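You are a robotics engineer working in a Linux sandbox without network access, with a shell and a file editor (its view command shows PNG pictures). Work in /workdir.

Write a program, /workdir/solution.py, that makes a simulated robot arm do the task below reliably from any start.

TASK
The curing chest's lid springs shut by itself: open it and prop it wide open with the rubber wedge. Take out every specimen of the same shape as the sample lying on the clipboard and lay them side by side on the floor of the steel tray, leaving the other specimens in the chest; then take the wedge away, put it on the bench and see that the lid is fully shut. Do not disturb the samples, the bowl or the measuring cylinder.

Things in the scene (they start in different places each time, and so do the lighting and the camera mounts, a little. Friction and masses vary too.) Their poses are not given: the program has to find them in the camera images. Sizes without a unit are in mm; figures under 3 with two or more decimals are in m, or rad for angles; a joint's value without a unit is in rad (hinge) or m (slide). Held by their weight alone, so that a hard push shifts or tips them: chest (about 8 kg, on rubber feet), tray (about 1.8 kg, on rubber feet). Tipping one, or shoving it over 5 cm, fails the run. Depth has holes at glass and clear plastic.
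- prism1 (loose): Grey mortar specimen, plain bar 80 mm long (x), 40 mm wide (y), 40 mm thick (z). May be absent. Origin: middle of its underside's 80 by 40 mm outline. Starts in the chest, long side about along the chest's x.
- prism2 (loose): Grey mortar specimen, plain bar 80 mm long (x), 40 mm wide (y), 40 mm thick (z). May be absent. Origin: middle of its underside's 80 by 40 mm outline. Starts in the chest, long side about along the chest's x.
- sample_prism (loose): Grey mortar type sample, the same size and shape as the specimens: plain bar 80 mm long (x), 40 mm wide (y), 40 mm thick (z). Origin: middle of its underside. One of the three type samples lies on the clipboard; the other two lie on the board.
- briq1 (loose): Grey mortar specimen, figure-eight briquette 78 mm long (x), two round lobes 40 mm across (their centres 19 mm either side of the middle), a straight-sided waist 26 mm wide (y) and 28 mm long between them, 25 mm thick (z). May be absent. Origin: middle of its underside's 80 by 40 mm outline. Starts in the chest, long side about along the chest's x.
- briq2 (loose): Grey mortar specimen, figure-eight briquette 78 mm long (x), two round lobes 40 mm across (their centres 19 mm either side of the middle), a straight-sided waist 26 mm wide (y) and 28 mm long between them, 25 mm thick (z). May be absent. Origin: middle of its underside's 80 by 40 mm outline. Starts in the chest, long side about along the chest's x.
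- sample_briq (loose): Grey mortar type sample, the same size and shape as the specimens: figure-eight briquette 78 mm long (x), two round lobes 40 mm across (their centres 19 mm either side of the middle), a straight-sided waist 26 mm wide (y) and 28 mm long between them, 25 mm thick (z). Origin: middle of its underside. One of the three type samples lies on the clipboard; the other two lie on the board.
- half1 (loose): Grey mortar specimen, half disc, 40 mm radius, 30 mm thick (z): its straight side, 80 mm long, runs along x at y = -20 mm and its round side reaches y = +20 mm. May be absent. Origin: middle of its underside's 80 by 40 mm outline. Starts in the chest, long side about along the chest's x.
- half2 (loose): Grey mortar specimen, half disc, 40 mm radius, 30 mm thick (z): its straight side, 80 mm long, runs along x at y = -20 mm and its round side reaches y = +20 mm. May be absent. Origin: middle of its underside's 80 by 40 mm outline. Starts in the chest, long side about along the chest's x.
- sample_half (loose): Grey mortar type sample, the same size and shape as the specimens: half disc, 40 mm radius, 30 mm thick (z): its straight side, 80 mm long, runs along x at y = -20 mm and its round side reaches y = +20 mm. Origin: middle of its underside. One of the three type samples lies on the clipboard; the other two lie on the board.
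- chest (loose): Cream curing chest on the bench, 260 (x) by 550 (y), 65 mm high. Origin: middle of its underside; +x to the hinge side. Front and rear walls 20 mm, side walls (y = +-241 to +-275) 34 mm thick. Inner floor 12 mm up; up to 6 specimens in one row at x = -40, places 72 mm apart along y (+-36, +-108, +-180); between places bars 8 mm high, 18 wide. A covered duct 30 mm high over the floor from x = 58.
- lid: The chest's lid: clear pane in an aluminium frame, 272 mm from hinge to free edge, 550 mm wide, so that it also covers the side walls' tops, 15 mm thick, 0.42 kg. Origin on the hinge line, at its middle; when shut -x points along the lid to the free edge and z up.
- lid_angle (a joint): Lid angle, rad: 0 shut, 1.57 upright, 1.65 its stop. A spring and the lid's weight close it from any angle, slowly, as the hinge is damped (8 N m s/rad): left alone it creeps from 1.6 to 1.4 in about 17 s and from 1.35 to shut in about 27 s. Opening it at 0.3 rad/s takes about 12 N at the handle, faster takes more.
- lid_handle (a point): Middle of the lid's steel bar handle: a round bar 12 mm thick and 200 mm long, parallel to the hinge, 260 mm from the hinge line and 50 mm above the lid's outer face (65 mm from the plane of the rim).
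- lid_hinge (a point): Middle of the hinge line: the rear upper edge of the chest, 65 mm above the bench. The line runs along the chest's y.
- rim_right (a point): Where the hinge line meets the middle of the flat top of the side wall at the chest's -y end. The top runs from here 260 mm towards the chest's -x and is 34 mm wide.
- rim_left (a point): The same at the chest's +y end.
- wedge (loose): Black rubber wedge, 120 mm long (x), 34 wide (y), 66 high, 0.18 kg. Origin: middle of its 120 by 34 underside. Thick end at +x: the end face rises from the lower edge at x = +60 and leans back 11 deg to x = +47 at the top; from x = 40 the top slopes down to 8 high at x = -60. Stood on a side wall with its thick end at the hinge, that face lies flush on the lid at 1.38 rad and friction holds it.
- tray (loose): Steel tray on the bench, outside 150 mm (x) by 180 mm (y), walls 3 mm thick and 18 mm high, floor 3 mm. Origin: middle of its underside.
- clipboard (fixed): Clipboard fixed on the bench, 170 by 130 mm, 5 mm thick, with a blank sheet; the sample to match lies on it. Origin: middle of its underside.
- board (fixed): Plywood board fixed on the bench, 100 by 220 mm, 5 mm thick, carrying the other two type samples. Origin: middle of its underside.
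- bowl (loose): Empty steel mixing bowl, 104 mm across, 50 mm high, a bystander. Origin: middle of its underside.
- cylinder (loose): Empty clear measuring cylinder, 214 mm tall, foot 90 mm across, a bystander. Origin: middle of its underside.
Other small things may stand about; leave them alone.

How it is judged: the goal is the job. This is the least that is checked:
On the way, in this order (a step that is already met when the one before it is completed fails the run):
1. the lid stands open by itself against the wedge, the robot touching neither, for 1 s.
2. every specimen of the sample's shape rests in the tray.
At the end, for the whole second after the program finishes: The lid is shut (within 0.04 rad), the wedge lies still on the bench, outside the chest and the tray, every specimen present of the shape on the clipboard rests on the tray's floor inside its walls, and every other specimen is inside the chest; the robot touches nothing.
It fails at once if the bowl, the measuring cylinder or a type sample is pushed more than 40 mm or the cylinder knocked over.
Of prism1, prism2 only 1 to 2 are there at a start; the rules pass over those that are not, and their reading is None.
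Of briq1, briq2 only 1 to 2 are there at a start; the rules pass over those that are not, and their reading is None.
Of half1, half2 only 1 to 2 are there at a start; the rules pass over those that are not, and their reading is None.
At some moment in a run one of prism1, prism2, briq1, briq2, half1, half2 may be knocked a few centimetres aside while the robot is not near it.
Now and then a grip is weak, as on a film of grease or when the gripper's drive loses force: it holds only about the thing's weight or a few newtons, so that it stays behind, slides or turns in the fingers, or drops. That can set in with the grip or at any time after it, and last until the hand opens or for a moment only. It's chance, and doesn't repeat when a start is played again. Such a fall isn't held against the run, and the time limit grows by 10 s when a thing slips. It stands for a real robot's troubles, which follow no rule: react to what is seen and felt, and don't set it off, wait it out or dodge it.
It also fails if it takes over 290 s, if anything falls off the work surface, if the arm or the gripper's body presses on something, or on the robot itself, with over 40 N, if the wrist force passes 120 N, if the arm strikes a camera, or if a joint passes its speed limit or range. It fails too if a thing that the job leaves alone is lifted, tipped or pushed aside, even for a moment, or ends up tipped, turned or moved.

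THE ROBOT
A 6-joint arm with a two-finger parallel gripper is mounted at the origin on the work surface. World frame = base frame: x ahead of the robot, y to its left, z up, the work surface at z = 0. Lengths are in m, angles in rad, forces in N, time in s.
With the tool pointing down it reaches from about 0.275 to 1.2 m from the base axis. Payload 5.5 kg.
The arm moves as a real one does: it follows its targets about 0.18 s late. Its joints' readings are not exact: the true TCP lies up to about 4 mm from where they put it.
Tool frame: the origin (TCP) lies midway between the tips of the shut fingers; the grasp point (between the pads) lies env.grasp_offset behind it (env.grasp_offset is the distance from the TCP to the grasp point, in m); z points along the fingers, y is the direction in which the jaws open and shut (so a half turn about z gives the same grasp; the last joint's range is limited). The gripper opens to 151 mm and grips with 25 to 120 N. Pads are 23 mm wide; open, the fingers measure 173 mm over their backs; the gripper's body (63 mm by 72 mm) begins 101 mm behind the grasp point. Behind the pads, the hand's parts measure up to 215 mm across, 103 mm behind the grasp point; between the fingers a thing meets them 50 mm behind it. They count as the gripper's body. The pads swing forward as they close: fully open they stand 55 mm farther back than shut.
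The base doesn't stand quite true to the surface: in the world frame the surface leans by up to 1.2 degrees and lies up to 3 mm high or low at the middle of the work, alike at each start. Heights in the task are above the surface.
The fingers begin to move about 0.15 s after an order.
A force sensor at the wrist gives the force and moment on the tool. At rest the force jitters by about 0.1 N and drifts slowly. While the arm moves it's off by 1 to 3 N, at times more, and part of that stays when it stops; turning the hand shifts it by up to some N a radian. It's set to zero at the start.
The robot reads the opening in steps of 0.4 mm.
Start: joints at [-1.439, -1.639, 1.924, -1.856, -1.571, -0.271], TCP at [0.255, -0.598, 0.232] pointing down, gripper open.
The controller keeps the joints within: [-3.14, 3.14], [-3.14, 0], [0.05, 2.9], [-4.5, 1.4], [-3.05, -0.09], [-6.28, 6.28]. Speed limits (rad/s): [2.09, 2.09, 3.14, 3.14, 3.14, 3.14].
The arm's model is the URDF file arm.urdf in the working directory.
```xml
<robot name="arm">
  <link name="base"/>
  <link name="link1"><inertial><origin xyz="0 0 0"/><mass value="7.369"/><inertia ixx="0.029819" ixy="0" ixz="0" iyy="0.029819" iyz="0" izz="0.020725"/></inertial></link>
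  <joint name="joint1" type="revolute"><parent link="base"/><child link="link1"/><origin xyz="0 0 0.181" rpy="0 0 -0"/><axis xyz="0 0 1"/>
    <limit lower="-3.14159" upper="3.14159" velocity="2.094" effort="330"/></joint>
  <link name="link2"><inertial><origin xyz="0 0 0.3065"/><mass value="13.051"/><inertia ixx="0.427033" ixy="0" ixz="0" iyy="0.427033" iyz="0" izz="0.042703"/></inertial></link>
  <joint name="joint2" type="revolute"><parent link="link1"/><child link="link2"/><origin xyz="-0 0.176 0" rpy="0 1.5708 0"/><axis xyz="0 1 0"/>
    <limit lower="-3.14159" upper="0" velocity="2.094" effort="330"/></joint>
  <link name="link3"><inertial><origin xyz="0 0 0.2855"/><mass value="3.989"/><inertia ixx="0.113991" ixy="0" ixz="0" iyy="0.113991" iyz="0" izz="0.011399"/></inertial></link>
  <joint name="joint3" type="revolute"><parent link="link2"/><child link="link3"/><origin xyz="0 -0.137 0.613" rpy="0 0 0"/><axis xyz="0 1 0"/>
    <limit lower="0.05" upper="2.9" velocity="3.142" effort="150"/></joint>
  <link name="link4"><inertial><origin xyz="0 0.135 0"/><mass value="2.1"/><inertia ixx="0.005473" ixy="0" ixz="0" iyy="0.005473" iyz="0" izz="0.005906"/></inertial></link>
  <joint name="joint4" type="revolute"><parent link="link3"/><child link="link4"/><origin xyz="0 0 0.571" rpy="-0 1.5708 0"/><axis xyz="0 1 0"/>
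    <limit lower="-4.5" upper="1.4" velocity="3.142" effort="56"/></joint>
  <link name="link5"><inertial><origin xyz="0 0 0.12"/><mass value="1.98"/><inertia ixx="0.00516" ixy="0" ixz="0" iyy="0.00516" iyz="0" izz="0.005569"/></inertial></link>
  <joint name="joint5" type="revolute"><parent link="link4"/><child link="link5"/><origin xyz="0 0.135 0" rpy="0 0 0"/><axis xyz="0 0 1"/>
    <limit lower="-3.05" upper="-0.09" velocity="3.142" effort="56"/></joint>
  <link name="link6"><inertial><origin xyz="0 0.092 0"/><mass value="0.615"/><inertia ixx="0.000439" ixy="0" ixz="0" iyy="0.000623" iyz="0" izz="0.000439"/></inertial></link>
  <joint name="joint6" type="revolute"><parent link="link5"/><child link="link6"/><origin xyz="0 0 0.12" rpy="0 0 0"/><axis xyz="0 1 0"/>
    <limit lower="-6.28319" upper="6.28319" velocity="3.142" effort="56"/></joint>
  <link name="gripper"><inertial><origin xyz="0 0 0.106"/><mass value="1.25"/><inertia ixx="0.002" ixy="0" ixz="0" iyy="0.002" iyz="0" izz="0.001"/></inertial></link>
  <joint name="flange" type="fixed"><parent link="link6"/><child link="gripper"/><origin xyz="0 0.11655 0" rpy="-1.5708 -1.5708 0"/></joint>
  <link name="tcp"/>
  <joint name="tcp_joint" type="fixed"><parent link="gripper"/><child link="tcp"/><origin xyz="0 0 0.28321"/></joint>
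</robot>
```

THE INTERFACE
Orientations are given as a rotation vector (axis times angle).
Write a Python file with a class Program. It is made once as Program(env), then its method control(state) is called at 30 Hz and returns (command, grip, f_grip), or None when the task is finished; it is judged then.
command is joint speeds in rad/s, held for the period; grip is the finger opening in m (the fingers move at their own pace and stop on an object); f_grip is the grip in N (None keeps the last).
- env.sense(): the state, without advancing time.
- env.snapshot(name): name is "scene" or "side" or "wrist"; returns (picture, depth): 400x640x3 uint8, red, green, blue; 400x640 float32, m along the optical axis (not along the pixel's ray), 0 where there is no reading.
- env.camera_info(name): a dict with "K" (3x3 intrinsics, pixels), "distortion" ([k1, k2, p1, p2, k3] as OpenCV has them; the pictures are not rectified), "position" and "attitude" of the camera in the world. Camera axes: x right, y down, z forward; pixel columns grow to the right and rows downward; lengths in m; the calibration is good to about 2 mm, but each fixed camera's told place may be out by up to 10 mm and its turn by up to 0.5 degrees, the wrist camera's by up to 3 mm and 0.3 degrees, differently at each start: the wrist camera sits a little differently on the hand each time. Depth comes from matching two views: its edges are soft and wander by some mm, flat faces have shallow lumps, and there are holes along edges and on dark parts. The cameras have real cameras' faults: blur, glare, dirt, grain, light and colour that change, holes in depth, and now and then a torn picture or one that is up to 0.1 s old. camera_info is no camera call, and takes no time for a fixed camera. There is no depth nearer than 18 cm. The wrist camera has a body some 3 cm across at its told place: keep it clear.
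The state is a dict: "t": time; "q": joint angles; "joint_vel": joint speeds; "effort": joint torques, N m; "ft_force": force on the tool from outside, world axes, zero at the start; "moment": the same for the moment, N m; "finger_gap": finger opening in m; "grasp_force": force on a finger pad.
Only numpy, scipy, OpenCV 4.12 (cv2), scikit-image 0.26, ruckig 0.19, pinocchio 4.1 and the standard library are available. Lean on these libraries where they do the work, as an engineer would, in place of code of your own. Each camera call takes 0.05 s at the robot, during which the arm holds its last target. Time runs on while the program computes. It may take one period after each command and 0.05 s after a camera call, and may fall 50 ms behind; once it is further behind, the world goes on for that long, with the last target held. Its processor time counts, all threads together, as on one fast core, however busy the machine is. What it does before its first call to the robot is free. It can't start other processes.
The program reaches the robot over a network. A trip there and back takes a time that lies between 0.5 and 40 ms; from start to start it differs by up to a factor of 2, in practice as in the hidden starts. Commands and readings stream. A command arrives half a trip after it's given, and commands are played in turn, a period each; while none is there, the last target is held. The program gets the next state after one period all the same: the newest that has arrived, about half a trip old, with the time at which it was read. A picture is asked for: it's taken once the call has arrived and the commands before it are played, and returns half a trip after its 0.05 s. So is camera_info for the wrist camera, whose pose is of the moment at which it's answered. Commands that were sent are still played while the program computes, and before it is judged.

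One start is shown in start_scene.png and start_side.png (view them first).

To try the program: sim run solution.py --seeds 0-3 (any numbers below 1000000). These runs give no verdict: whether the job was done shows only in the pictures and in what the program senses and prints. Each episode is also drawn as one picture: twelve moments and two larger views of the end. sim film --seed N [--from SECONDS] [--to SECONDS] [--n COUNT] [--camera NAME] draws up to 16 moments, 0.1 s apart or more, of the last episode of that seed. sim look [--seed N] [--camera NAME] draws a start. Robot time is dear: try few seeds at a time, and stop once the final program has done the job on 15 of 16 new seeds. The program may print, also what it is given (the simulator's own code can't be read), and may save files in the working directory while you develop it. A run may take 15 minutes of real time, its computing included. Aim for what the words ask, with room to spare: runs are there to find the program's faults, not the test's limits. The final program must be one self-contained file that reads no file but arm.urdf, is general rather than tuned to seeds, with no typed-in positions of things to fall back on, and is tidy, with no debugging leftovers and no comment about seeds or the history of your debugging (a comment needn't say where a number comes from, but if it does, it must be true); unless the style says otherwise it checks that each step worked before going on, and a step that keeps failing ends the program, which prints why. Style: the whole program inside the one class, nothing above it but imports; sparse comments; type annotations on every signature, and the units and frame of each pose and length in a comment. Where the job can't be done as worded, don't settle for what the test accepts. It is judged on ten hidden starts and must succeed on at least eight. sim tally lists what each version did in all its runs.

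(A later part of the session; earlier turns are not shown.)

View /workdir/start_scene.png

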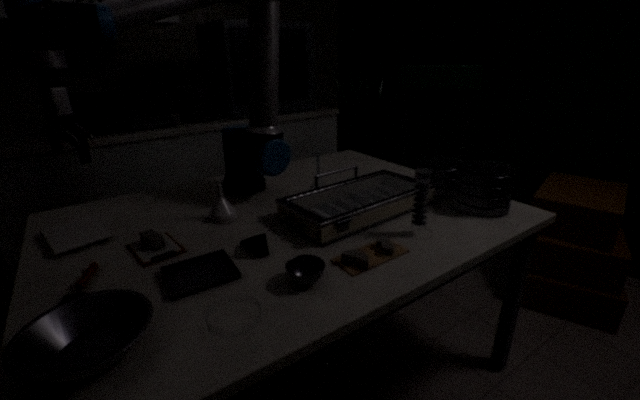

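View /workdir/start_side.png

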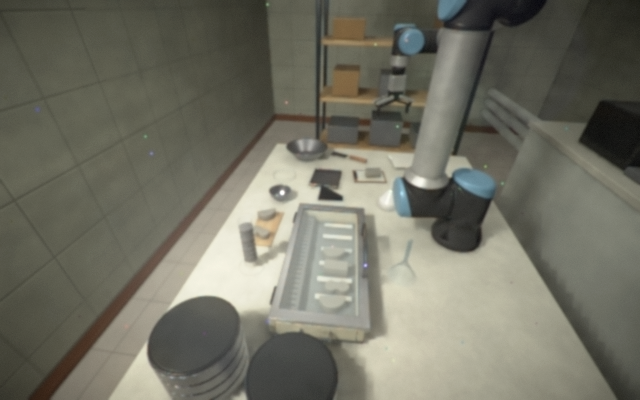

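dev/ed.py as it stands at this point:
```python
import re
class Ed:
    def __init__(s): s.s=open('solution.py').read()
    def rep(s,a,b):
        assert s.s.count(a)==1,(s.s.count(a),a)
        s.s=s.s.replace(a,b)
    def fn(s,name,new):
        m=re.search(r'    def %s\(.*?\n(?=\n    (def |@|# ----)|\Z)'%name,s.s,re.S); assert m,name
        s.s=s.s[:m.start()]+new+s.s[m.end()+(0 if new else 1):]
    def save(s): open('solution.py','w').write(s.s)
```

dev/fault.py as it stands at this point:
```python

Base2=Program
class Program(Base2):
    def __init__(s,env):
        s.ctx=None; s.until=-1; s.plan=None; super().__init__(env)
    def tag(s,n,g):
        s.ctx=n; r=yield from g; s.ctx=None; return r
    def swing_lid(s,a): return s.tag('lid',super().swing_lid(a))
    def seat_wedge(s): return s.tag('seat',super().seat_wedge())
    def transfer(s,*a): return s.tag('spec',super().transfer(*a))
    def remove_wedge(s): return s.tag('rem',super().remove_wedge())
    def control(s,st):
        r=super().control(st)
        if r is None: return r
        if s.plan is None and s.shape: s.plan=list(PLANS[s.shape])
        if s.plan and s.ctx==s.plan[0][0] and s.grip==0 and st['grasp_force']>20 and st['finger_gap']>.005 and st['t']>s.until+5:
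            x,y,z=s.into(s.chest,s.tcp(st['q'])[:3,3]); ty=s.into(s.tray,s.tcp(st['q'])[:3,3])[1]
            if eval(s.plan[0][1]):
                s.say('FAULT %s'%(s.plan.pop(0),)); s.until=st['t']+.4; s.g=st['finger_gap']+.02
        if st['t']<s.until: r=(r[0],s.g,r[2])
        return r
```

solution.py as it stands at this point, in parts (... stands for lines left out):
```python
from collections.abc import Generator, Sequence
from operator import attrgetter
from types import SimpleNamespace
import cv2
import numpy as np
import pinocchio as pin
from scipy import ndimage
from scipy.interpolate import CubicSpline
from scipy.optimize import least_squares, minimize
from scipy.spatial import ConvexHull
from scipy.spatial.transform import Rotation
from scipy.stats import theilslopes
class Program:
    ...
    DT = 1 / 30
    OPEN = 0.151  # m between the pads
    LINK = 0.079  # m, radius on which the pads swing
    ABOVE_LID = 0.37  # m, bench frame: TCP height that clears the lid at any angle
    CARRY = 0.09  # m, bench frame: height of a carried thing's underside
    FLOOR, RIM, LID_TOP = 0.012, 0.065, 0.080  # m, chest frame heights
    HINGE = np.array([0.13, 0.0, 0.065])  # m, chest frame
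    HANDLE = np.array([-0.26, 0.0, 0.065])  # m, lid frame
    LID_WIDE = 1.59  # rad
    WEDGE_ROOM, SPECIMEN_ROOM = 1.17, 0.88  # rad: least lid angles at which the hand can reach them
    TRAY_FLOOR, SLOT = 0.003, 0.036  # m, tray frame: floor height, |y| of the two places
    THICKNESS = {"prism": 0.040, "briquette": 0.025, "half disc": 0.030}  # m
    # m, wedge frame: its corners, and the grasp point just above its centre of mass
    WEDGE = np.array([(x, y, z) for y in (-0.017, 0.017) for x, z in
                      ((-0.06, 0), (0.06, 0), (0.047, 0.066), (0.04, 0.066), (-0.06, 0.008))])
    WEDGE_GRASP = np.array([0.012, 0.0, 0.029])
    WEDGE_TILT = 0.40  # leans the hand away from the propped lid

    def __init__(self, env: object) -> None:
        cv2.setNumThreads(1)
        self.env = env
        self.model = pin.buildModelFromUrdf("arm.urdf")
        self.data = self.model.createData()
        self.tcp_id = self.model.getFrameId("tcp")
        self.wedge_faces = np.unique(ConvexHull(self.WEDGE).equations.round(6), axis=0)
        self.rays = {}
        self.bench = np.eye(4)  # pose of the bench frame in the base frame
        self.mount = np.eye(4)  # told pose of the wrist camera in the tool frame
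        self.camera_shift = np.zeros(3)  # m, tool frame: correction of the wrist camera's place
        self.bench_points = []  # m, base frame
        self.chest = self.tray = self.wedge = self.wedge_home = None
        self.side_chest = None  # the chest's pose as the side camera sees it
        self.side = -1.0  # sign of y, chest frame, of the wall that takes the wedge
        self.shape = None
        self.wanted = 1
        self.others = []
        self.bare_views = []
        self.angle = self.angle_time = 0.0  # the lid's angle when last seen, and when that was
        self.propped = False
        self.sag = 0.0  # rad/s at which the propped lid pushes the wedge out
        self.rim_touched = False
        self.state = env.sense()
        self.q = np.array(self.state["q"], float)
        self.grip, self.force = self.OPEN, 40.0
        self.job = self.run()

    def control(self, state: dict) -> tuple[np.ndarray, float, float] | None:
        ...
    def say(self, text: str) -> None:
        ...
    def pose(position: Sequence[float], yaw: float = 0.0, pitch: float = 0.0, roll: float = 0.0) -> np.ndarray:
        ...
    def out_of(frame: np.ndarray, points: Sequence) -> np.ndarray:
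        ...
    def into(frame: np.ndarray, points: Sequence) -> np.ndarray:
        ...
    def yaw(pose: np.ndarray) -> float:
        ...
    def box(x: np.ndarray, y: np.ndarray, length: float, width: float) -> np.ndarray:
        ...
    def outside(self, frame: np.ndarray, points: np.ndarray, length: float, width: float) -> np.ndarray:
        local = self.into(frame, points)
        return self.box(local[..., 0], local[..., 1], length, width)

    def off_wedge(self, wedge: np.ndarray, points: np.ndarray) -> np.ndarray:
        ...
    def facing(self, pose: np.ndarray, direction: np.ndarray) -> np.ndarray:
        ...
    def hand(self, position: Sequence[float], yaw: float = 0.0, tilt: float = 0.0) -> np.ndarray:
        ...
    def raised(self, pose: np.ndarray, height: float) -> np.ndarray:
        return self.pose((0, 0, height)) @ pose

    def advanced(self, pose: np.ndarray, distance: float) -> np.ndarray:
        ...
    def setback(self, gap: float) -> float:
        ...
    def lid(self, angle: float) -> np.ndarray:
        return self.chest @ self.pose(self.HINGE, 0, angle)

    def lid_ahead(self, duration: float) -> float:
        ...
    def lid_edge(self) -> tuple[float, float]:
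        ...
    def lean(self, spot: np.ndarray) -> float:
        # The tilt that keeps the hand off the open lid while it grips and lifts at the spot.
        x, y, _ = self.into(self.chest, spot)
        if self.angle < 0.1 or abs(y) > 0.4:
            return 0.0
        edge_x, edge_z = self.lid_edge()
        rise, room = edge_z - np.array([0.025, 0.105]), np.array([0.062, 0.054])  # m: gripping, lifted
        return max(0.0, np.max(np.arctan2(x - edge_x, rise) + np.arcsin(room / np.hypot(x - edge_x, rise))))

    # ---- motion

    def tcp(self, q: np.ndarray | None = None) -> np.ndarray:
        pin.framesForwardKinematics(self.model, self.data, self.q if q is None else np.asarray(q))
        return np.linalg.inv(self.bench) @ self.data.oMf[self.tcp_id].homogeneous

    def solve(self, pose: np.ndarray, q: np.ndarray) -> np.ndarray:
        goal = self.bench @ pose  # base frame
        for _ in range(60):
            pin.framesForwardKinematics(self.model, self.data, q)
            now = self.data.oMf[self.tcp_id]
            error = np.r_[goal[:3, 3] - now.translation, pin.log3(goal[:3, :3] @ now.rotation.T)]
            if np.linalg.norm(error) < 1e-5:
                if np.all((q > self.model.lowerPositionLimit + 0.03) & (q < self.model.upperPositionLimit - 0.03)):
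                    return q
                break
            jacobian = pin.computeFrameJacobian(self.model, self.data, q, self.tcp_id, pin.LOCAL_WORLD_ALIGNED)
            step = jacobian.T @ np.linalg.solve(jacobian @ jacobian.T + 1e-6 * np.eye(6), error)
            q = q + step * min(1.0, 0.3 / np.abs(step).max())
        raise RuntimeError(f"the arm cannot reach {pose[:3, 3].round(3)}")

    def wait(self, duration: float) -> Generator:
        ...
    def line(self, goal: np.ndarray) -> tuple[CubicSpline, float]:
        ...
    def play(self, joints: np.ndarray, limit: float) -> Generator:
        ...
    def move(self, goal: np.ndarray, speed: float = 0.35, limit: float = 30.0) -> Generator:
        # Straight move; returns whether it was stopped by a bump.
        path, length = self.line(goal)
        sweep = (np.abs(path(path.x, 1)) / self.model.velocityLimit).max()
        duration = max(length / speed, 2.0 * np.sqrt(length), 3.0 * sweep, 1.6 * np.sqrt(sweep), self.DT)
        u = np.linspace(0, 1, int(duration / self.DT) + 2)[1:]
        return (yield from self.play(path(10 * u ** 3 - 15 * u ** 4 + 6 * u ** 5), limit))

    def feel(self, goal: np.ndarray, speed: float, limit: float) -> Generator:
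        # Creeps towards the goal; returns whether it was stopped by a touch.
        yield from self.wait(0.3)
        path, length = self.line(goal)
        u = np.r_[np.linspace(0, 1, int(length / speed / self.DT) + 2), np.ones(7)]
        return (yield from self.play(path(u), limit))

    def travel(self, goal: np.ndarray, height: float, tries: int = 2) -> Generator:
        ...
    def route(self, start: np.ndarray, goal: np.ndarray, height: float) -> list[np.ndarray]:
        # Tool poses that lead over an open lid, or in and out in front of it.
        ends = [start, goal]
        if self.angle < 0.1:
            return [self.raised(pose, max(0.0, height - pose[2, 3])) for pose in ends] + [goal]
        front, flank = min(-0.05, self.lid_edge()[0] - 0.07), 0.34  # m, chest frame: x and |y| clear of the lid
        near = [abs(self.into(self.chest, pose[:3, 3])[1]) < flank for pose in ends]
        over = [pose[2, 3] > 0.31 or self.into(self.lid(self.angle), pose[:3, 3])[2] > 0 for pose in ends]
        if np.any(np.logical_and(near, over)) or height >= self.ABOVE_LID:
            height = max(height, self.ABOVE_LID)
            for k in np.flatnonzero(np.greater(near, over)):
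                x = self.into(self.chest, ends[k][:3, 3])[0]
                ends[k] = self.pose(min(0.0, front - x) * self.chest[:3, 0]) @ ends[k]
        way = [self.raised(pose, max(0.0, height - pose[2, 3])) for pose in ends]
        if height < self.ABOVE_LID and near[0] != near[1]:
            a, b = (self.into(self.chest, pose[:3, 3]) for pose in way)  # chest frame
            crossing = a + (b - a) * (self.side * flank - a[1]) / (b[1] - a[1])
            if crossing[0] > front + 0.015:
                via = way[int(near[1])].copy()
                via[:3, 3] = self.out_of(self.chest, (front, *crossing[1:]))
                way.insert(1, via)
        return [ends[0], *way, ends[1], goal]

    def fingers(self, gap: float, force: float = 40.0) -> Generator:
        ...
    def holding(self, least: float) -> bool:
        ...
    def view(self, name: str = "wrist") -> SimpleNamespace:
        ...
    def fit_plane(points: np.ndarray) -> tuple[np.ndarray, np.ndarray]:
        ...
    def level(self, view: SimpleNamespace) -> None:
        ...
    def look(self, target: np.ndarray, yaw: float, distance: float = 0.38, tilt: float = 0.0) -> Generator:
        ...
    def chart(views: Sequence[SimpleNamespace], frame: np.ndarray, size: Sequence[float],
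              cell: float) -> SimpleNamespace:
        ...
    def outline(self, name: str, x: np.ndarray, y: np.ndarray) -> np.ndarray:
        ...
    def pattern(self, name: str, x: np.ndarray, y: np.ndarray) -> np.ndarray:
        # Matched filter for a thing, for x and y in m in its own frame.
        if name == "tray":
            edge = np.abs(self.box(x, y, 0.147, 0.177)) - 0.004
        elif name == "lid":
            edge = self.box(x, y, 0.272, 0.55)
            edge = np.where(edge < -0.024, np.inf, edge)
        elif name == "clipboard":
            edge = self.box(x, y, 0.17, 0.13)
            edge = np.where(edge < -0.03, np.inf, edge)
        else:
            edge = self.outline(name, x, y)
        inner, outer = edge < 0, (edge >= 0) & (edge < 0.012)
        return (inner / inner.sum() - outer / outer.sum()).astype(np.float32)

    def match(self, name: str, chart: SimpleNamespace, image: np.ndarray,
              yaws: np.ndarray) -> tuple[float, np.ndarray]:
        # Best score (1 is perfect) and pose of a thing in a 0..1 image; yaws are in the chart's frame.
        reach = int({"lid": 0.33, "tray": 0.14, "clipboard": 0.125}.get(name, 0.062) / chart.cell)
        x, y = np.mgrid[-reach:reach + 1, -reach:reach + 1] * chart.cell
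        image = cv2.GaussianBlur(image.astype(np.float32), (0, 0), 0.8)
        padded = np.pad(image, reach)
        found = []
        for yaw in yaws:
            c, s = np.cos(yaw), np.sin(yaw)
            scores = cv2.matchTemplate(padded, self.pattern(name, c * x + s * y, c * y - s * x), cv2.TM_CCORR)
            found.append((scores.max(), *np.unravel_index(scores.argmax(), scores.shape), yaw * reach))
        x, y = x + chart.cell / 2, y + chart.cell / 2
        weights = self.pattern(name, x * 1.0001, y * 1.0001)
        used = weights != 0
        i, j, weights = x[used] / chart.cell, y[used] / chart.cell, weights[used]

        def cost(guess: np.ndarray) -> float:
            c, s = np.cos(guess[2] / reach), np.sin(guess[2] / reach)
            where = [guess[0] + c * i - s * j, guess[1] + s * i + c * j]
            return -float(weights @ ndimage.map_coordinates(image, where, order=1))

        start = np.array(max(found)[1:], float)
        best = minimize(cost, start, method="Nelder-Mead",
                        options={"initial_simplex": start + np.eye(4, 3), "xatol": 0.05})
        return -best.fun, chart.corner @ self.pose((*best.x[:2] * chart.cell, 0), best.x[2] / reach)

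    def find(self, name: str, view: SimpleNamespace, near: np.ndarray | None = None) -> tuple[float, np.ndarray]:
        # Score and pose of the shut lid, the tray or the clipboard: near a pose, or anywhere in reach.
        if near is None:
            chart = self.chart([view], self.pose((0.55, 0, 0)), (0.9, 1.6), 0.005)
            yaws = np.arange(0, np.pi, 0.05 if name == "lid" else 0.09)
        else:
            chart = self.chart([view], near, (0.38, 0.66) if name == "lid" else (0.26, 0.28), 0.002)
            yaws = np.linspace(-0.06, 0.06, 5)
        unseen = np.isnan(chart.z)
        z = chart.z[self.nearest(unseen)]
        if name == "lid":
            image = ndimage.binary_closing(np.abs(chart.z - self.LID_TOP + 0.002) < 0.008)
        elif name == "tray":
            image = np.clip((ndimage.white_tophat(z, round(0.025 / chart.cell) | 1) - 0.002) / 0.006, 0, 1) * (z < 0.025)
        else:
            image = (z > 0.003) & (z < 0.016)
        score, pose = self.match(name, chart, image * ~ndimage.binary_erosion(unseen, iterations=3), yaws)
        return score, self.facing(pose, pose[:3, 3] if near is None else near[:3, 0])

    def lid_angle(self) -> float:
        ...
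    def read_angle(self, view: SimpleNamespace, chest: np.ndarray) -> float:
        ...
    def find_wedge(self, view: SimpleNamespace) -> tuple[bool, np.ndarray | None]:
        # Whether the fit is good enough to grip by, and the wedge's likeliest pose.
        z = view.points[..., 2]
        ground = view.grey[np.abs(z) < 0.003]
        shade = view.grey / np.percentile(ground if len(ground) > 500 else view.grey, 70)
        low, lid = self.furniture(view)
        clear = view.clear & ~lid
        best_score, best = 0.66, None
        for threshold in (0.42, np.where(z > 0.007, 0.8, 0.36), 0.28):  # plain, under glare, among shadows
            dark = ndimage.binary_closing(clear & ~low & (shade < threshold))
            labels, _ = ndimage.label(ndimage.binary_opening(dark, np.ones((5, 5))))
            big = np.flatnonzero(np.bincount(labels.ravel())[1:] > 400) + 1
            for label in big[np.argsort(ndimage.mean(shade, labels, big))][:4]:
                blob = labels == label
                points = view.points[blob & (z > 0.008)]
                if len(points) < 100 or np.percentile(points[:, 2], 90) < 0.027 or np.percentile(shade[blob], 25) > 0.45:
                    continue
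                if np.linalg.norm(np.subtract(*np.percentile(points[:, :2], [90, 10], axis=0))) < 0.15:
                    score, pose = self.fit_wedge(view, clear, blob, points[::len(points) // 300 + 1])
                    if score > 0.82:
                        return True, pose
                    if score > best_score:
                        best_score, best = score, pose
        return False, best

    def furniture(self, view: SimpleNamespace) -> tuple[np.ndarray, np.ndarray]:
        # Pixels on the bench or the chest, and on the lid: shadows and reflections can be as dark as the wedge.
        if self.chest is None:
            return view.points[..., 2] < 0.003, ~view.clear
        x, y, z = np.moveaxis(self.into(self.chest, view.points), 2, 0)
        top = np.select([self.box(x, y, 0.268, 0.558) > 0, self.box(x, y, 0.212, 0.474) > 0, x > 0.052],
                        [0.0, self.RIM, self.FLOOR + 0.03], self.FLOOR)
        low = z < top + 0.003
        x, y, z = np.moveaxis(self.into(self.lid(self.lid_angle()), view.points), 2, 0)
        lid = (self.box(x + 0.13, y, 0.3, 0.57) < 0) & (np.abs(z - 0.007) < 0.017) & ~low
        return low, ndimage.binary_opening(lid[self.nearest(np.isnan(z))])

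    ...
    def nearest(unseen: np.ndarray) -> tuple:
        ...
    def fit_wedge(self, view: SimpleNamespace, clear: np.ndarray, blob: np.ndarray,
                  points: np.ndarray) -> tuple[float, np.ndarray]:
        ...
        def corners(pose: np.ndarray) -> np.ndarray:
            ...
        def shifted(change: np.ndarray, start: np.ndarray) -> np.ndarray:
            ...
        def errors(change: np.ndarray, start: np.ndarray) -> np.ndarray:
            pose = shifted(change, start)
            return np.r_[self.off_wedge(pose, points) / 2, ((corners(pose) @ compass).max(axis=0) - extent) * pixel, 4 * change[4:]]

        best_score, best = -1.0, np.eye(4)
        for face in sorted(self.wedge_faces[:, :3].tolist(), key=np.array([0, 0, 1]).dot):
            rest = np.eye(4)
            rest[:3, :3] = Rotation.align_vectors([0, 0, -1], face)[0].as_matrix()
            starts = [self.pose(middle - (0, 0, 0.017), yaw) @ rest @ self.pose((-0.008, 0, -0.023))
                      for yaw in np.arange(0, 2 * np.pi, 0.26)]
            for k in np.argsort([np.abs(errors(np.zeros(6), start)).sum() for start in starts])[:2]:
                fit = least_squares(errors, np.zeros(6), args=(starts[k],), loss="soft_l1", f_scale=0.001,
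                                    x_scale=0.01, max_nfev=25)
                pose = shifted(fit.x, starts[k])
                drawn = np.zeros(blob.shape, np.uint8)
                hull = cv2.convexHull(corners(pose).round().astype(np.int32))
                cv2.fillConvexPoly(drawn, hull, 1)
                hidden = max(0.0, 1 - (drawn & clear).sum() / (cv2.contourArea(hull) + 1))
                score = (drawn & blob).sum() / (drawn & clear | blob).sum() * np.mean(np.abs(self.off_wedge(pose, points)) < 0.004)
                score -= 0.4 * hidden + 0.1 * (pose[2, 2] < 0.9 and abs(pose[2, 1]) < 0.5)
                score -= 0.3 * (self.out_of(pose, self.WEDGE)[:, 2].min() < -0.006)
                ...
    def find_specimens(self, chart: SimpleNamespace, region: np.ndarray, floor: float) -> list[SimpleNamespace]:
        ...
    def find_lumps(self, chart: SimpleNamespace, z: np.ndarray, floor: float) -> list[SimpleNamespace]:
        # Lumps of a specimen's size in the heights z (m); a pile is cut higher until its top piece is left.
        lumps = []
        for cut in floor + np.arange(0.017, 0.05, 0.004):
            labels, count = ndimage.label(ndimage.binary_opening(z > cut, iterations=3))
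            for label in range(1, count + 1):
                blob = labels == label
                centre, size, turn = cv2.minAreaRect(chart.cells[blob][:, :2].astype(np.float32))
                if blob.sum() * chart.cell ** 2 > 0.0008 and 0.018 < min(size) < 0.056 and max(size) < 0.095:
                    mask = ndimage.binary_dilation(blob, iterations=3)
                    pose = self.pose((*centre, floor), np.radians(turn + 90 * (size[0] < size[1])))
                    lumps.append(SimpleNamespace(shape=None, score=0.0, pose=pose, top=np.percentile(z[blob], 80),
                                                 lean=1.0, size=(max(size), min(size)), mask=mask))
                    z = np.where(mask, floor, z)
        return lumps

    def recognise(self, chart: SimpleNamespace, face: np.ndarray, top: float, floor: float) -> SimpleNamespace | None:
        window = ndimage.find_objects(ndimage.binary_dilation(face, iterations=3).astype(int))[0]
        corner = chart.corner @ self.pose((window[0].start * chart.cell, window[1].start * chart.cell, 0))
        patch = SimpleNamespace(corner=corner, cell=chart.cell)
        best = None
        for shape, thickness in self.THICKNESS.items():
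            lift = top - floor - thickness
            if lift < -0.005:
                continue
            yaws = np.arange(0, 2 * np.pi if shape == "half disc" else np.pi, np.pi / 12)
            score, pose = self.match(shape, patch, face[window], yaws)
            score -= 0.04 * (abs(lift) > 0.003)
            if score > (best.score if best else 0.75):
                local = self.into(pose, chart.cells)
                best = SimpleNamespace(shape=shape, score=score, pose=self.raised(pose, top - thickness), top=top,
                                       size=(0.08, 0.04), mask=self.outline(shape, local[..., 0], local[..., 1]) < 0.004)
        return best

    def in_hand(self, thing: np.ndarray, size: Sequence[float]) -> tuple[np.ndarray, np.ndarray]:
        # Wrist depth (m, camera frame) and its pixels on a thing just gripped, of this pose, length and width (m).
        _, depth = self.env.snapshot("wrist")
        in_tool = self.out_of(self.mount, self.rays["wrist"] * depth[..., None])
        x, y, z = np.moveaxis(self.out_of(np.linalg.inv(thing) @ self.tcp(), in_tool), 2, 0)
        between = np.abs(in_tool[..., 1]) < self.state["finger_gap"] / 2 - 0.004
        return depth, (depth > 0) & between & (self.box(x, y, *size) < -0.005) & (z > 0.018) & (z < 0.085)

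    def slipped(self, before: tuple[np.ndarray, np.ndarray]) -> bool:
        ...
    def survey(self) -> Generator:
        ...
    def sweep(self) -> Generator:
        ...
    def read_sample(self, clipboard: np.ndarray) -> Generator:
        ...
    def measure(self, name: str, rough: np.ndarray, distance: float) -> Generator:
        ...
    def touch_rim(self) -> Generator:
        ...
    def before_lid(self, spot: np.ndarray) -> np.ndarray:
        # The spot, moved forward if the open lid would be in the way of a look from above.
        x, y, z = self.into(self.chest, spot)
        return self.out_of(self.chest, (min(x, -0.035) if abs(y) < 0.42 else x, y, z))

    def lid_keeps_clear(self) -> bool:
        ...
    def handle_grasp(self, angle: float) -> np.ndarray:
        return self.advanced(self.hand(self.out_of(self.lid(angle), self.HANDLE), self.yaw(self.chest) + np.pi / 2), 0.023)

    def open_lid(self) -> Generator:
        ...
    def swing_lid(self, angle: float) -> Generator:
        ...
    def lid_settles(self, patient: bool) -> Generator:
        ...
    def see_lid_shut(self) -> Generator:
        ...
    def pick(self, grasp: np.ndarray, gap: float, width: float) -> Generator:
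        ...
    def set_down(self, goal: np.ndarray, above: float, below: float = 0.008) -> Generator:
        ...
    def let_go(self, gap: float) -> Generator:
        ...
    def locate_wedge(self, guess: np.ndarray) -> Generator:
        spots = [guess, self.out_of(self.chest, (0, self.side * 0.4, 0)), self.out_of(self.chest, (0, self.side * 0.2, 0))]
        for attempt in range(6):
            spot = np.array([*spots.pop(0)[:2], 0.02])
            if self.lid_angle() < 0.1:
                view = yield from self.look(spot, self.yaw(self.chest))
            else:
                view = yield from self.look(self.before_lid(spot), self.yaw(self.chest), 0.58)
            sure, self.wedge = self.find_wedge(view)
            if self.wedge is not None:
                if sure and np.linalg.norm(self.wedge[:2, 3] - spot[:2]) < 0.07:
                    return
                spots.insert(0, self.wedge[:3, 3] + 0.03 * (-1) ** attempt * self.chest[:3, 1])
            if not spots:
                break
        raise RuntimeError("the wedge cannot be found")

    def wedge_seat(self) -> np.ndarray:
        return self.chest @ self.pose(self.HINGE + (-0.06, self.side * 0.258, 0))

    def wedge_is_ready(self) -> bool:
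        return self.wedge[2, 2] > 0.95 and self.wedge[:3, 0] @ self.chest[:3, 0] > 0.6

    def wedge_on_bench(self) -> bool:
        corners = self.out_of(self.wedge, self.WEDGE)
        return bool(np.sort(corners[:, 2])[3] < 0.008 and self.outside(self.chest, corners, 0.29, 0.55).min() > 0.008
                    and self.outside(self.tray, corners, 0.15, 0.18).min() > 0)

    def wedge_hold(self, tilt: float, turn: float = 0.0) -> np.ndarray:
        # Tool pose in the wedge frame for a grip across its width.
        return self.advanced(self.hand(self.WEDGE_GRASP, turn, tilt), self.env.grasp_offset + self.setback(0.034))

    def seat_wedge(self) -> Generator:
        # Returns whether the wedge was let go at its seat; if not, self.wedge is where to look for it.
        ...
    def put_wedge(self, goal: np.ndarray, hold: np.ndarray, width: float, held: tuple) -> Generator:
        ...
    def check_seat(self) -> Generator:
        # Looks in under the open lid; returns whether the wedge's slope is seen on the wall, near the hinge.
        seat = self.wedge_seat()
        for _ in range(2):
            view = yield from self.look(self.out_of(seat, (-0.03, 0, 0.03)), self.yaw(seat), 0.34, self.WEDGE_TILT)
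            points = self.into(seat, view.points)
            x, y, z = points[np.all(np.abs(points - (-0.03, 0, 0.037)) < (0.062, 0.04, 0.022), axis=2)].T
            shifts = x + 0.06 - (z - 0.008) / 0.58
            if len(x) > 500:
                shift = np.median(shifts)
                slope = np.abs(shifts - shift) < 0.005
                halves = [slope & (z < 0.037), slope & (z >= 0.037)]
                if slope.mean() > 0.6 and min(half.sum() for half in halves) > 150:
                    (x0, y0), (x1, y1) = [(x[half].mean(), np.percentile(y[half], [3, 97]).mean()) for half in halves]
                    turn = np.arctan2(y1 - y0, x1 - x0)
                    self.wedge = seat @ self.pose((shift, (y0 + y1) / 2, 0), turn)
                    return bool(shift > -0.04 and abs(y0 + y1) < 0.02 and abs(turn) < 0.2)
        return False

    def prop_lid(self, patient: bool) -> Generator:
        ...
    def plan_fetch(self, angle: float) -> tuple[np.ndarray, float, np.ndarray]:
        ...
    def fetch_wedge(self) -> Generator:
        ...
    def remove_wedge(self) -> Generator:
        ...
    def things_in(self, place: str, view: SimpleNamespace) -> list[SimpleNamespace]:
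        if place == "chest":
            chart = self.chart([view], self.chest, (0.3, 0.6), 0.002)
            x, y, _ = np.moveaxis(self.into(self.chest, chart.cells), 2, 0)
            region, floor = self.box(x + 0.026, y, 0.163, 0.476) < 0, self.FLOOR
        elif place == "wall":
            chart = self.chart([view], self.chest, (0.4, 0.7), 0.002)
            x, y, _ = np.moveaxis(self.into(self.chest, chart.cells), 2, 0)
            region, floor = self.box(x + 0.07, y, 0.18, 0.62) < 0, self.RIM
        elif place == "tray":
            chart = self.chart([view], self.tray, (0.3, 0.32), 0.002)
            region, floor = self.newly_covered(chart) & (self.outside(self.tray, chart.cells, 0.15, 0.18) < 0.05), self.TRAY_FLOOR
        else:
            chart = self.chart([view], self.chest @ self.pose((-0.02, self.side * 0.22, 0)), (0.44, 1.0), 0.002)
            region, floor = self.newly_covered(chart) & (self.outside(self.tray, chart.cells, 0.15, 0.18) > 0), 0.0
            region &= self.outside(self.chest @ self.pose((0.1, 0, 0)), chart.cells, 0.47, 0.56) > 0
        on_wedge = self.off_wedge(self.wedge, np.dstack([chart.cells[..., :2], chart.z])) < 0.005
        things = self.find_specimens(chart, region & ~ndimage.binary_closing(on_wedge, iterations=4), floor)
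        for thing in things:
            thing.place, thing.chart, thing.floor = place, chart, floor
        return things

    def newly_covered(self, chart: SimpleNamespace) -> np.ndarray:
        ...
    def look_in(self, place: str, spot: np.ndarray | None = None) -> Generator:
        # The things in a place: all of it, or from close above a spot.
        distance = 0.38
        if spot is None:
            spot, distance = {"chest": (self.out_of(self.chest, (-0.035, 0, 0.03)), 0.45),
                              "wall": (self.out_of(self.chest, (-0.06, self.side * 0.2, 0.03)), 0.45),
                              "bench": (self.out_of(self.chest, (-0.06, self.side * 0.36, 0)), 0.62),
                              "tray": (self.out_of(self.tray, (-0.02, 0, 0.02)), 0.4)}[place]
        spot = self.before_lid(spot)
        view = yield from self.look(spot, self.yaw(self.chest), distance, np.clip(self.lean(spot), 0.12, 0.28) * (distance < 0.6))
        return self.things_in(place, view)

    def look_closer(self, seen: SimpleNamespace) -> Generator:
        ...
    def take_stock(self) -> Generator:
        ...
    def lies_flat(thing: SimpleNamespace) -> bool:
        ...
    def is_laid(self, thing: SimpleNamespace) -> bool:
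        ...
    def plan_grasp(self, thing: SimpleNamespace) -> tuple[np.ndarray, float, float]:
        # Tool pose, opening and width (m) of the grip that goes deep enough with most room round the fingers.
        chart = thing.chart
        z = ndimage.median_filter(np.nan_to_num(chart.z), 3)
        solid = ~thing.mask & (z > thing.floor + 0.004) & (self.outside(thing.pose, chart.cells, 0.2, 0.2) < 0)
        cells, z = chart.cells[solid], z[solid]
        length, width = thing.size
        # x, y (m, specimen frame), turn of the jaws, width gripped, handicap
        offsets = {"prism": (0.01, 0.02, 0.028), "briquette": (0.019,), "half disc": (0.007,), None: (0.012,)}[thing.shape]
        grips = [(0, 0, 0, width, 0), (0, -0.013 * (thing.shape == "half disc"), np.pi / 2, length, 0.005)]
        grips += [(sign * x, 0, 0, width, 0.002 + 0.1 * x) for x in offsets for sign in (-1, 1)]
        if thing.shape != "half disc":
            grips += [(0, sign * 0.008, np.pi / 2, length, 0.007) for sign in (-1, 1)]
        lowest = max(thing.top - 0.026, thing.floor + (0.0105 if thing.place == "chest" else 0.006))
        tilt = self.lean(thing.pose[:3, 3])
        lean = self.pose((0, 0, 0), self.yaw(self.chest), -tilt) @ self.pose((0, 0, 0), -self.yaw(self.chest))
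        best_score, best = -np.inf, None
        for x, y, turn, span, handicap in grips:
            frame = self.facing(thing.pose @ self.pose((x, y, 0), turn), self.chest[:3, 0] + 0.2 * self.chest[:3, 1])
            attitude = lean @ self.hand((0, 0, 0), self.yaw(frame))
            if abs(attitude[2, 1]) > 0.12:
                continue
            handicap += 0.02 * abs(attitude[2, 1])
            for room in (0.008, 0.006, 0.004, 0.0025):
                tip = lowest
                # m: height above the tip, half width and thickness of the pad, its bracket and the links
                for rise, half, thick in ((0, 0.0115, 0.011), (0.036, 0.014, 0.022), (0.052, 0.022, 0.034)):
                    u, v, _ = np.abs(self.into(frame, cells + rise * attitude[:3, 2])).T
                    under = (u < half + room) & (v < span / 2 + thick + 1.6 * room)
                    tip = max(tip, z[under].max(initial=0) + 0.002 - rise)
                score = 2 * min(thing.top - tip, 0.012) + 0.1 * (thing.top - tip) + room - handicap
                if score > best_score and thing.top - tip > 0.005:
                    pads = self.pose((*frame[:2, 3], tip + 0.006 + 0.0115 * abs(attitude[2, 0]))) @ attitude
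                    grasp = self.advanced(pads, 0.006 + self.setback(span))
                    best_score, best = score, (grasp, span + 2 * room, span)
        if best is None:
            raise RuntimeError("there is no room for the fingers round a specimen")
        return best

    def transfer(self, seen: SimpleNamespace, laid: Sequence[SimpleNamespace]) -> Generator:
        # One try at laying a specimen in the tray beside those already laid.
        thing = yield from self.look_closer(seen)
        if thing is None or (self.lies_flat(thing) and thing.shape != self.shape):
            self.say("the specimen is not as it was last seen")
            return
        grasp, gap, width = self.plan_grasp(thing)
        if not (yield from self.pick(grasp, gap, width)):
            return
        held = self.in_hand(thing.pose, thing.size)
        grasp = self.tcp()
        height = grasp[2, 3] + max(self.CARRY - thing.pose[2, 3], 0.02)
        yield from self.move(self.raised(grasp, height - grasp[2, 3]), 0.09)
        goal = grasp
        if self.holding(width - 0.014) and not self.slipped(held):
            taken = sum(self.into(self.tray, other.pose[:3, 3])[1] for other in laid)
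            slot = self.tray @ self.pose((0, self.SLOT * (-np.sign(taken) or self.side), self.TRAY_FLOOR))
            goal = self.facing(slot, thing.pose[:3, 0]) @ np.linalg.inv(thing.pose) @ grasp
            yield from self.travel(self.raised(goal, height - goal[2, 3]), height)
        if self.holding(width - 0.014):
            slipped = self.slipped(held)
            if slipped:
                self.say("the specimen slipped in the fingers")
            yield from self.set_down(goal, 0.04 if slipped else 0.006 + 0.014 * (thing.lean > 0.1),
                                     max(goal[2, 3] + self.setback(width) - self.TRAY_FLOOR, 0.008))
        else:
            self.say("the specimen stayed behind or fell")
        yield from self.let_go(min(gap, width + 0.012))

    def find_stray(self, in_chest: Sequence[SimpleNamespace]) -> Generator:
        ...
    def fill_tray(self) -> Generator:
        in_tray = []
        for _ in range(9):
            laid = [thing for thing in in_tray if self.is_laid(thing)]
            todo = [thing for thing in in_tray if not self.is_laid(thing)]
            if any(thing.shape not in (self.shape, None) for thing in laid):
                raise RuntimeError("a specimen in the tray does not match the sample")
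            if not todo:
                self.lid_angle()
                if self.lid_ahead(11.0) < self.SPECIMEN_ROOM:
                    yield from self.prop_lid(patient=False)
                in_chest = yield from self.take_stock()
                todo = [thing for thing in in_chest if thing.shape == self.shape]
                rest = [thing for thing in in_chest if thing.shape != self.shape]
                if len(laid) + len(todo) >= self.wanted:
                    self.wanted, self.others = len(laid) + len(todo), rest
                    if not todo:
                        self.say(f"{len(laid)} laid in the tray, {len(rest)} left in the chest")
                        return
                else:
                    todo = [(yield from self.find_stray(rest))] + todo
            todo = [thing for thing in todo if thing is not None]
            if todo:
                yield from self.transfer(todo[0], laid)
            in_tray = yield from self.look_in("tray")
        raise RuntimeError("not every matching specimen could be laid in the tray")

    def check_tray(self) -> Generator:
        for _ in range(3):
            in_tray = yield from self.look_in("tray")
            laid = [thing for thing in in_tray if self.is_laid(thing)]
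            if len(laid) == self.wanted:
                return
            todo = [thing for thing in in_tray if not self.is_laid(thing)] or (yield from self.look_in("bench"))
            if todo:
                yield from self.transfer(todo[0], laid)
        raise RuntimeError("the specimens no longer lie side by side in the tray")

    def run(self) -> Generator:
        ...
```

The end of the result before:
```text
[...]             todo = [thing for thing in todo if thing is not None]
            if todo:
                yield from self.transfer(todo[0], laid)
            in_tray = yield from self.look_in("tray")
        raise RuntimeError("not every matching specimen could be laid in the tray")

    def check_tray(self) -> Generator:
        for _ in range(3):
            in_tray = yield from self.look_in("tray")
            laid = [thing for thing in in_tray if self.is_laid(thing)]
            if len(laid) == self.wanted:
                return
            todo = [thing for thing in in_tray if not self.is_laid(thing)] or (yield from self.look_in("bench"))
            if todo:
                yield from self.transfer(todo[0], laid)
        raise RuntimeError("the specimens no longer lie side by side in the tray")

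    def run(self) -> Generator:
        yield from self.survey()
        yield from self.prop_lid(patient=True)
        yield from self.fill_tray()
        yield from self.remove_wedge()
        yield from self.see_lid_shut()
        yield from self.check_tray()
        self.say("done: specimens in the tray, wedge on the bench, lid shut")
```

```bash
cd /workdir; cat > dev/e12.py <<'E'
from ed import *
e=Ed()
R=e.rep
R("""    def tcp(self, q: np.ndarray | None = None) -> np.ndarray:
        pin.framesForwardKinematics(self.model, self.data, self.q if q is None else np.asarray(q))
""","""    def tcp(self) -> np.ndarray:
        # The commanded tool pose: m, bench frame.
        pin.framesForwardKinematics(self.model, self.data, self.q)
""")
R("x * 1.0001, y * 1.0001","x, y")
R("        inner, outer = edge < 0,","        edge = edge.round(6)\n        inner, outer = edge < 0,")
R("tilt: float, turn: float = 0.0)","tilt: float)");R("self.WEDGE_GRASP, turn, tilt","self.WEDGE_GRASP, 0, tilt")
R("# Tool pose in the wedge frame for a grip across its width.","# Tool pose (m, wedge frame) for a grip across its width.")
R("0.40  # leans","0.40  # rad: leans")
R("self.wedge_home = None\n","self.wedge_home = None  # poses: m, bench frame\n")
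R("# the chest's pose as the side camera sees it","# the chest's pose (m, bench frame) as the side camera sees it")
R("# pose of the bench frame in the base frame","# m, base frame: pose of the bench frame")
R("# told pose of the wrist camera in the tool frame","# m, tool frame: told pose of the wrist camera")
R("self.wanted = 1\n","self.wanted = 1  # number of specimens of the sample's shape\n")
R("""            image = np.clip((ndimage.white_tophat(z, round(0.025 / chart.cell) | 1) - 0.002) / 0.006, 0, 1) * (z < 0.025)
""","""            ridge = ndimage.white_tophat(z, round(0.025 / chart.cell) | 1)  # m above its surroundings
            image = np.clip((ridge - 0.002) / 0.006, 0, 1) * (z < 0.025)
""")
R("""                if len(points) < 100 or np.percentile(points[:, 2], 90) < 0.027 or np.percentile(shade[blob], 25) > 0.45:
                    continue
                if np.linalg.norm(np.subtract(*np.percentile(points[:, :2], [90, 10], axis=0))) < 0.15:
""","""                if len(points) < 100 or np.percentile(shade[blob], 25) > 0.45:
                    continue
                least, most = np.percentile(points, [10, 90], axis=0)  # m, bench frame
                if most[2] > 0.027 and np.linalg.norm((most - least)[:2]) < 0.15:
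""")
R("""            return np.r_[self.off_wedge(pose, points) / 2, ((corners(pose) @ compass).max(axis=0) - extent) * pixel, 4 * change[4:]]
""","""            overhang = ((corners(pose) @ compass).max(axis=0) - extent) * pixel
            return np.r_[self.off_wedge(pose, points) / 2, overhang, 4 * change[4:]]
""")
R("""(drawn & clear | blob).sum() * np.mean(np.abs(self.off_wedge(pose, points)) < 0.004)
""","""(drawn & clear | blob).sum()
                score *= np.mean(np.abs(self.off_wedge(pose, points)) < 0.004)
""")
R("""                best = SimpleNamespace(shape=shape,""","""                mask = self.outline(shape, local[..., 0], local[..., 1]) < 0.004
                best = SimpleNamespace(shape=shape,""")
R("mask=self.outline(shape, local[..., 0], local[..., 1]) < 0.004)","mask=mask)")
R("""        return self.advanced(self.hand(self.out_of(self.lid(angle), self.HANDLE), self.yaw(self.chest) + np.pi / 2), 0.023)
""","""        bar = self.out_of(self.lid(angle), self.HANDLE)  # m, bench frame
        return self.advanced(self.hand(bar, self.yaw(self.chest) + np.pi / 2), 0.023)
""")
R("""        spots = [guess, self.out_of(self.chest, (0, self.side * 0.4, 0)), self.out_of(self.chest, (0, self.side * 0.2, 0))]
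""","""        # Looks at the guess (m, bench frame), then beside and in the chest.
        spots = [guess, *self.out_of(self.chest, [(0, self.side * 0.4, 0), (0, self.side * 0.2, 0)])]
""")
R("""            region, floor = self.newly_covered(chart) & (self.outside(self.tray, chart.cells, 0.15, 0.18) < 0.05), self.TRAY_FLOOR
""","""            region, floor = self.outside(self.tray, chart.cells, 0.15, 0.18) < 0.05, self.TRAY_FLOOR
            region &= self.newly_covered(chart)
""")
R("""        view = yield from self.look(spot, self.yaw(self.chest), distance, np.clip(self.lean(spot), 0.12, 0.28) * (distance < 0.6))
""","""        tilt = np.clip(self.lean(spot), 0.12, 0.28) if distance < 0.6 else 0.0
        view = yield from self.look(spot, self.yaw(self.chest), distance, tilt)
""")
R("or from close above a spot.","or from close above a spot (m, bench frame).")
R("""        # x, y (m, specimen frame), turn of the jaws, width gripped, handicap
        offsets = {"prism": (0.01, 0.02, 0.028), "briquette": (0.019,), "half disc": (0.007,), None: (0.012,)}[thing.shape]
""","""        offsets = {"prism": (0.01, 0.02, 0.028), "briquette": (0.019,), "half disc": (0.007,), None: (0.012,)}
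        # x, y (m, specimen frame), turn of the jaws, width gripped (m), handicap
""")
R("for x in offsets for","for x in offsets[thing.shape] for")
e.fn('is_laid','''    def sort_tray(self, things: Sequence[SimpleNamespace]) -> tuple[list[SimpleNamespace], list[SimpleNamespace]]:
        # Those lying in line on the tray's floor, with room for any still to come, and those to be laid again.
        laid, untidy = [], []
        for thing in things:
            x, y, _ = np.abs(self.into(self.tray, thing.pose[:3, 3]))  # m, tray frame
            on_long_side = thing.size[1] < 0.035 and abs(thing.top - thing.floor - 0.038) < 0.005
            in_line = x < 0.036 and y < 0.07 and abs(thing.pose[:3, 0] @ self.tray[:3, 0]) > 0.96
            leaves_room = y > 0.024 or len(things) >= self.wanted
            (laid if (self.lies_flat(thing) or on_long_side) and in_line and leaves_room else untidy).append(thing)
        return laid, untidy
''')
R("""            laid = [thing for thing in in_tray if self.is_laid(thing)]
            todo = [thing for thing in in_tray if not self.is_laid(thing)]
""","            laid, todo = self.sort_tray(in_tray)\n")
R("""            in_tray = yield from self.look_in("tray")
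            laid = [thing for thing in in_tray if self.is_laid(thing)]
""","""            laid, todo = self.sort_tray((yield from self.look_in("tray")))
""")
R("[thing for thing in in_tray if not self.is_laid(thing)] or","todo or")
R("""self.say(f"{len(laid)} laid in the tray, {len(rest)} left in the chest")""","""left = ", ".join(thing.shape or "unrecognised" for thing in rest)
                        self.say(f"{len(laid)} laid in the tray; left in the chest: {left}")""")
R("        local = self.into(frame, points)\n","        local = self.into(frame, points)  # m, in that frame\n")
R("        return self.pose((0, 0, height)) @ pose","        # height: m along the bench frame's z\n        return self.pose((0, 0, height)) @ pose")
R("        return self.chest @ self.pose(self.HINGE, 0, angle)","        # The lid's pose: m, bench frame.\n        return self.chest @ self.pose(self.HINGE, 0, angle)")
R("# Straight move; returns","# Straight move to a tool pose (m, bench frame); returns")
R("# Creeps towards the goal;","# Creeps towards a tool pose (m, bench frame);")
R("# Tool poses that lead","# Tool poses (m, bench frame) that lead")
R("pose  # base frame","pose  # m, base frame");R("way)  # chest frame","way)  # m, chest frame")
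R("        return self.chest @ self.pose(self.HINGE + (","        # The wedge's pose (m, bench frame) on the side wall, thick end at the hinge.\n        return self.chest @ self.pose(self.HINGE + (")
R("points = self.into(seat, view.points)\n","points = self.into(seat, view.points)  # m, frame of the seated wedge\n")
R("self.into(self.chest, view.points), 2, 0)\n","self.into(self.chest, view.points), 2, 0)  # m, chest frame\n")
R("self.lid_angle()), view.points), 2, 0)\n","self.lid_angle()), view.points), 2, 0)  # m, lid frame\n")
R("in_tool), 2, 0)\n","in_tool), 2, 0)  # m, thing's frame\n")
R("corners = self.out_of(self.wedge, self.WEDGE)\n","corners = self.out_of(self.wedge, self.WEDGE)  # m, bench frame\n")
R("max(self.CARRY - thing.pose[2, 3], 0.02)\n","max(self.CARRY - thing.pose[2, 3], 0.02)  # m, bench frame\n")
e.s=e.s.replace("self.into(self.chest, chart.cells), 2, 0)\n","self.into(self.chest, chart.cells), 2, 0)  # m, chest frame\n").replace("= self.into(self.chest, spot)\n","= self.into(self.chest, spot)  # m, chest frame\n")
e.save()
E
python3 dev/e12.py; awk 'length>120{print FILENAME": "FNR}' solution.py; sed -i "s/s.tcp(st\['q'\])/s.tcp()/g" dev/fault.py; time sim run solution.py --seeds 100-103
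```

```text
solution.py: 679
seed 100: ran (192.22 s, 2.01 s of it while the program computed)
  peaks (forces smoothed over 0.04 s; joint_speed as a share of its limit): {'wrist_N': 29.68, 'joint_speed': 0.61}
  printed:
      7.1 s  the sample is a half disc
     81.0 s  the lid rests on the wedge at 1.13 rad, sinking 0.000 rad/s
    104.6 s  the specimen slipped in the fingers
    132.1 s  2 laid in the tray; left in the chest: prism, briquette, prism, briquette
    154.7 s  the wedge is on the bench
    190.7 s  done: specimens in the tray, wedge on the bench, lid shut
seed 101: ran (154.89 s, 1.72 s of it while the program computed)
  peaks (forces smoothed over 0.04 s; joint_speed as a share of its limit): {'wrist_N': 29.52, 'joint_speed': 0.61}
  printed:
      7.1 s  the sample is a prism
     76.7 s  the lid rests on the wedge at 1.22 rad, sinking 0.001 rad/s
    100.7 s  the specimen stayed behind or fell
    122.7 s  2 laid in the tray; left in the chest: half disc, half disc, briquette
    136.8 s  the wedge is on the bench
    153.4 s  done: specimens in the tray, wedge on the bench, lid shut
seed 102: ran (8.61 s, 0.25 s of it while the program computed)
  peaks (forces smoothed over 0.04 s; joint_speed as a share of its limit): {'wrist_N': 2.25, 'joint_speed': 0.61}
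  printed:
      7.2 s  giving up: the arm cannot reach [ 0.341 -0.429  0.186]
seed 103: ran (170.19 s, 1.73 s of it while the program computed)
  peaks (forces smoothed over 0.04 s; joint_speed as a share of its limit): {'wrist_N': 31.66, 'joint_speed': 0.62}
  printed:
      7.3 s  the sample is a prism
     73.9 s  the lid rests on the wedge at 1.06 rad, sinking 0.001 rad/s
    110.1 s  2 laid in the tray; left in the chest: briquette, half disc, briquette, half disc
    132.8 s  the wedge is on the bench
    168.7 s  done: specimens in the tray, wedge on the bench, lid shut
seed 100 drawn, picture: /workdir/pics/film_34_100.png
seed 101 drawn, picture: /workdir/pics/film_34_101.png
seed 102 drawn, picture: /workdir/pics/film_34_102.png
seed 103 drawn, picture: /workdir/pics/film_34_103.png
4 run

real	8m39.263s
user	0m0.070s
sys	0m0.012s
```

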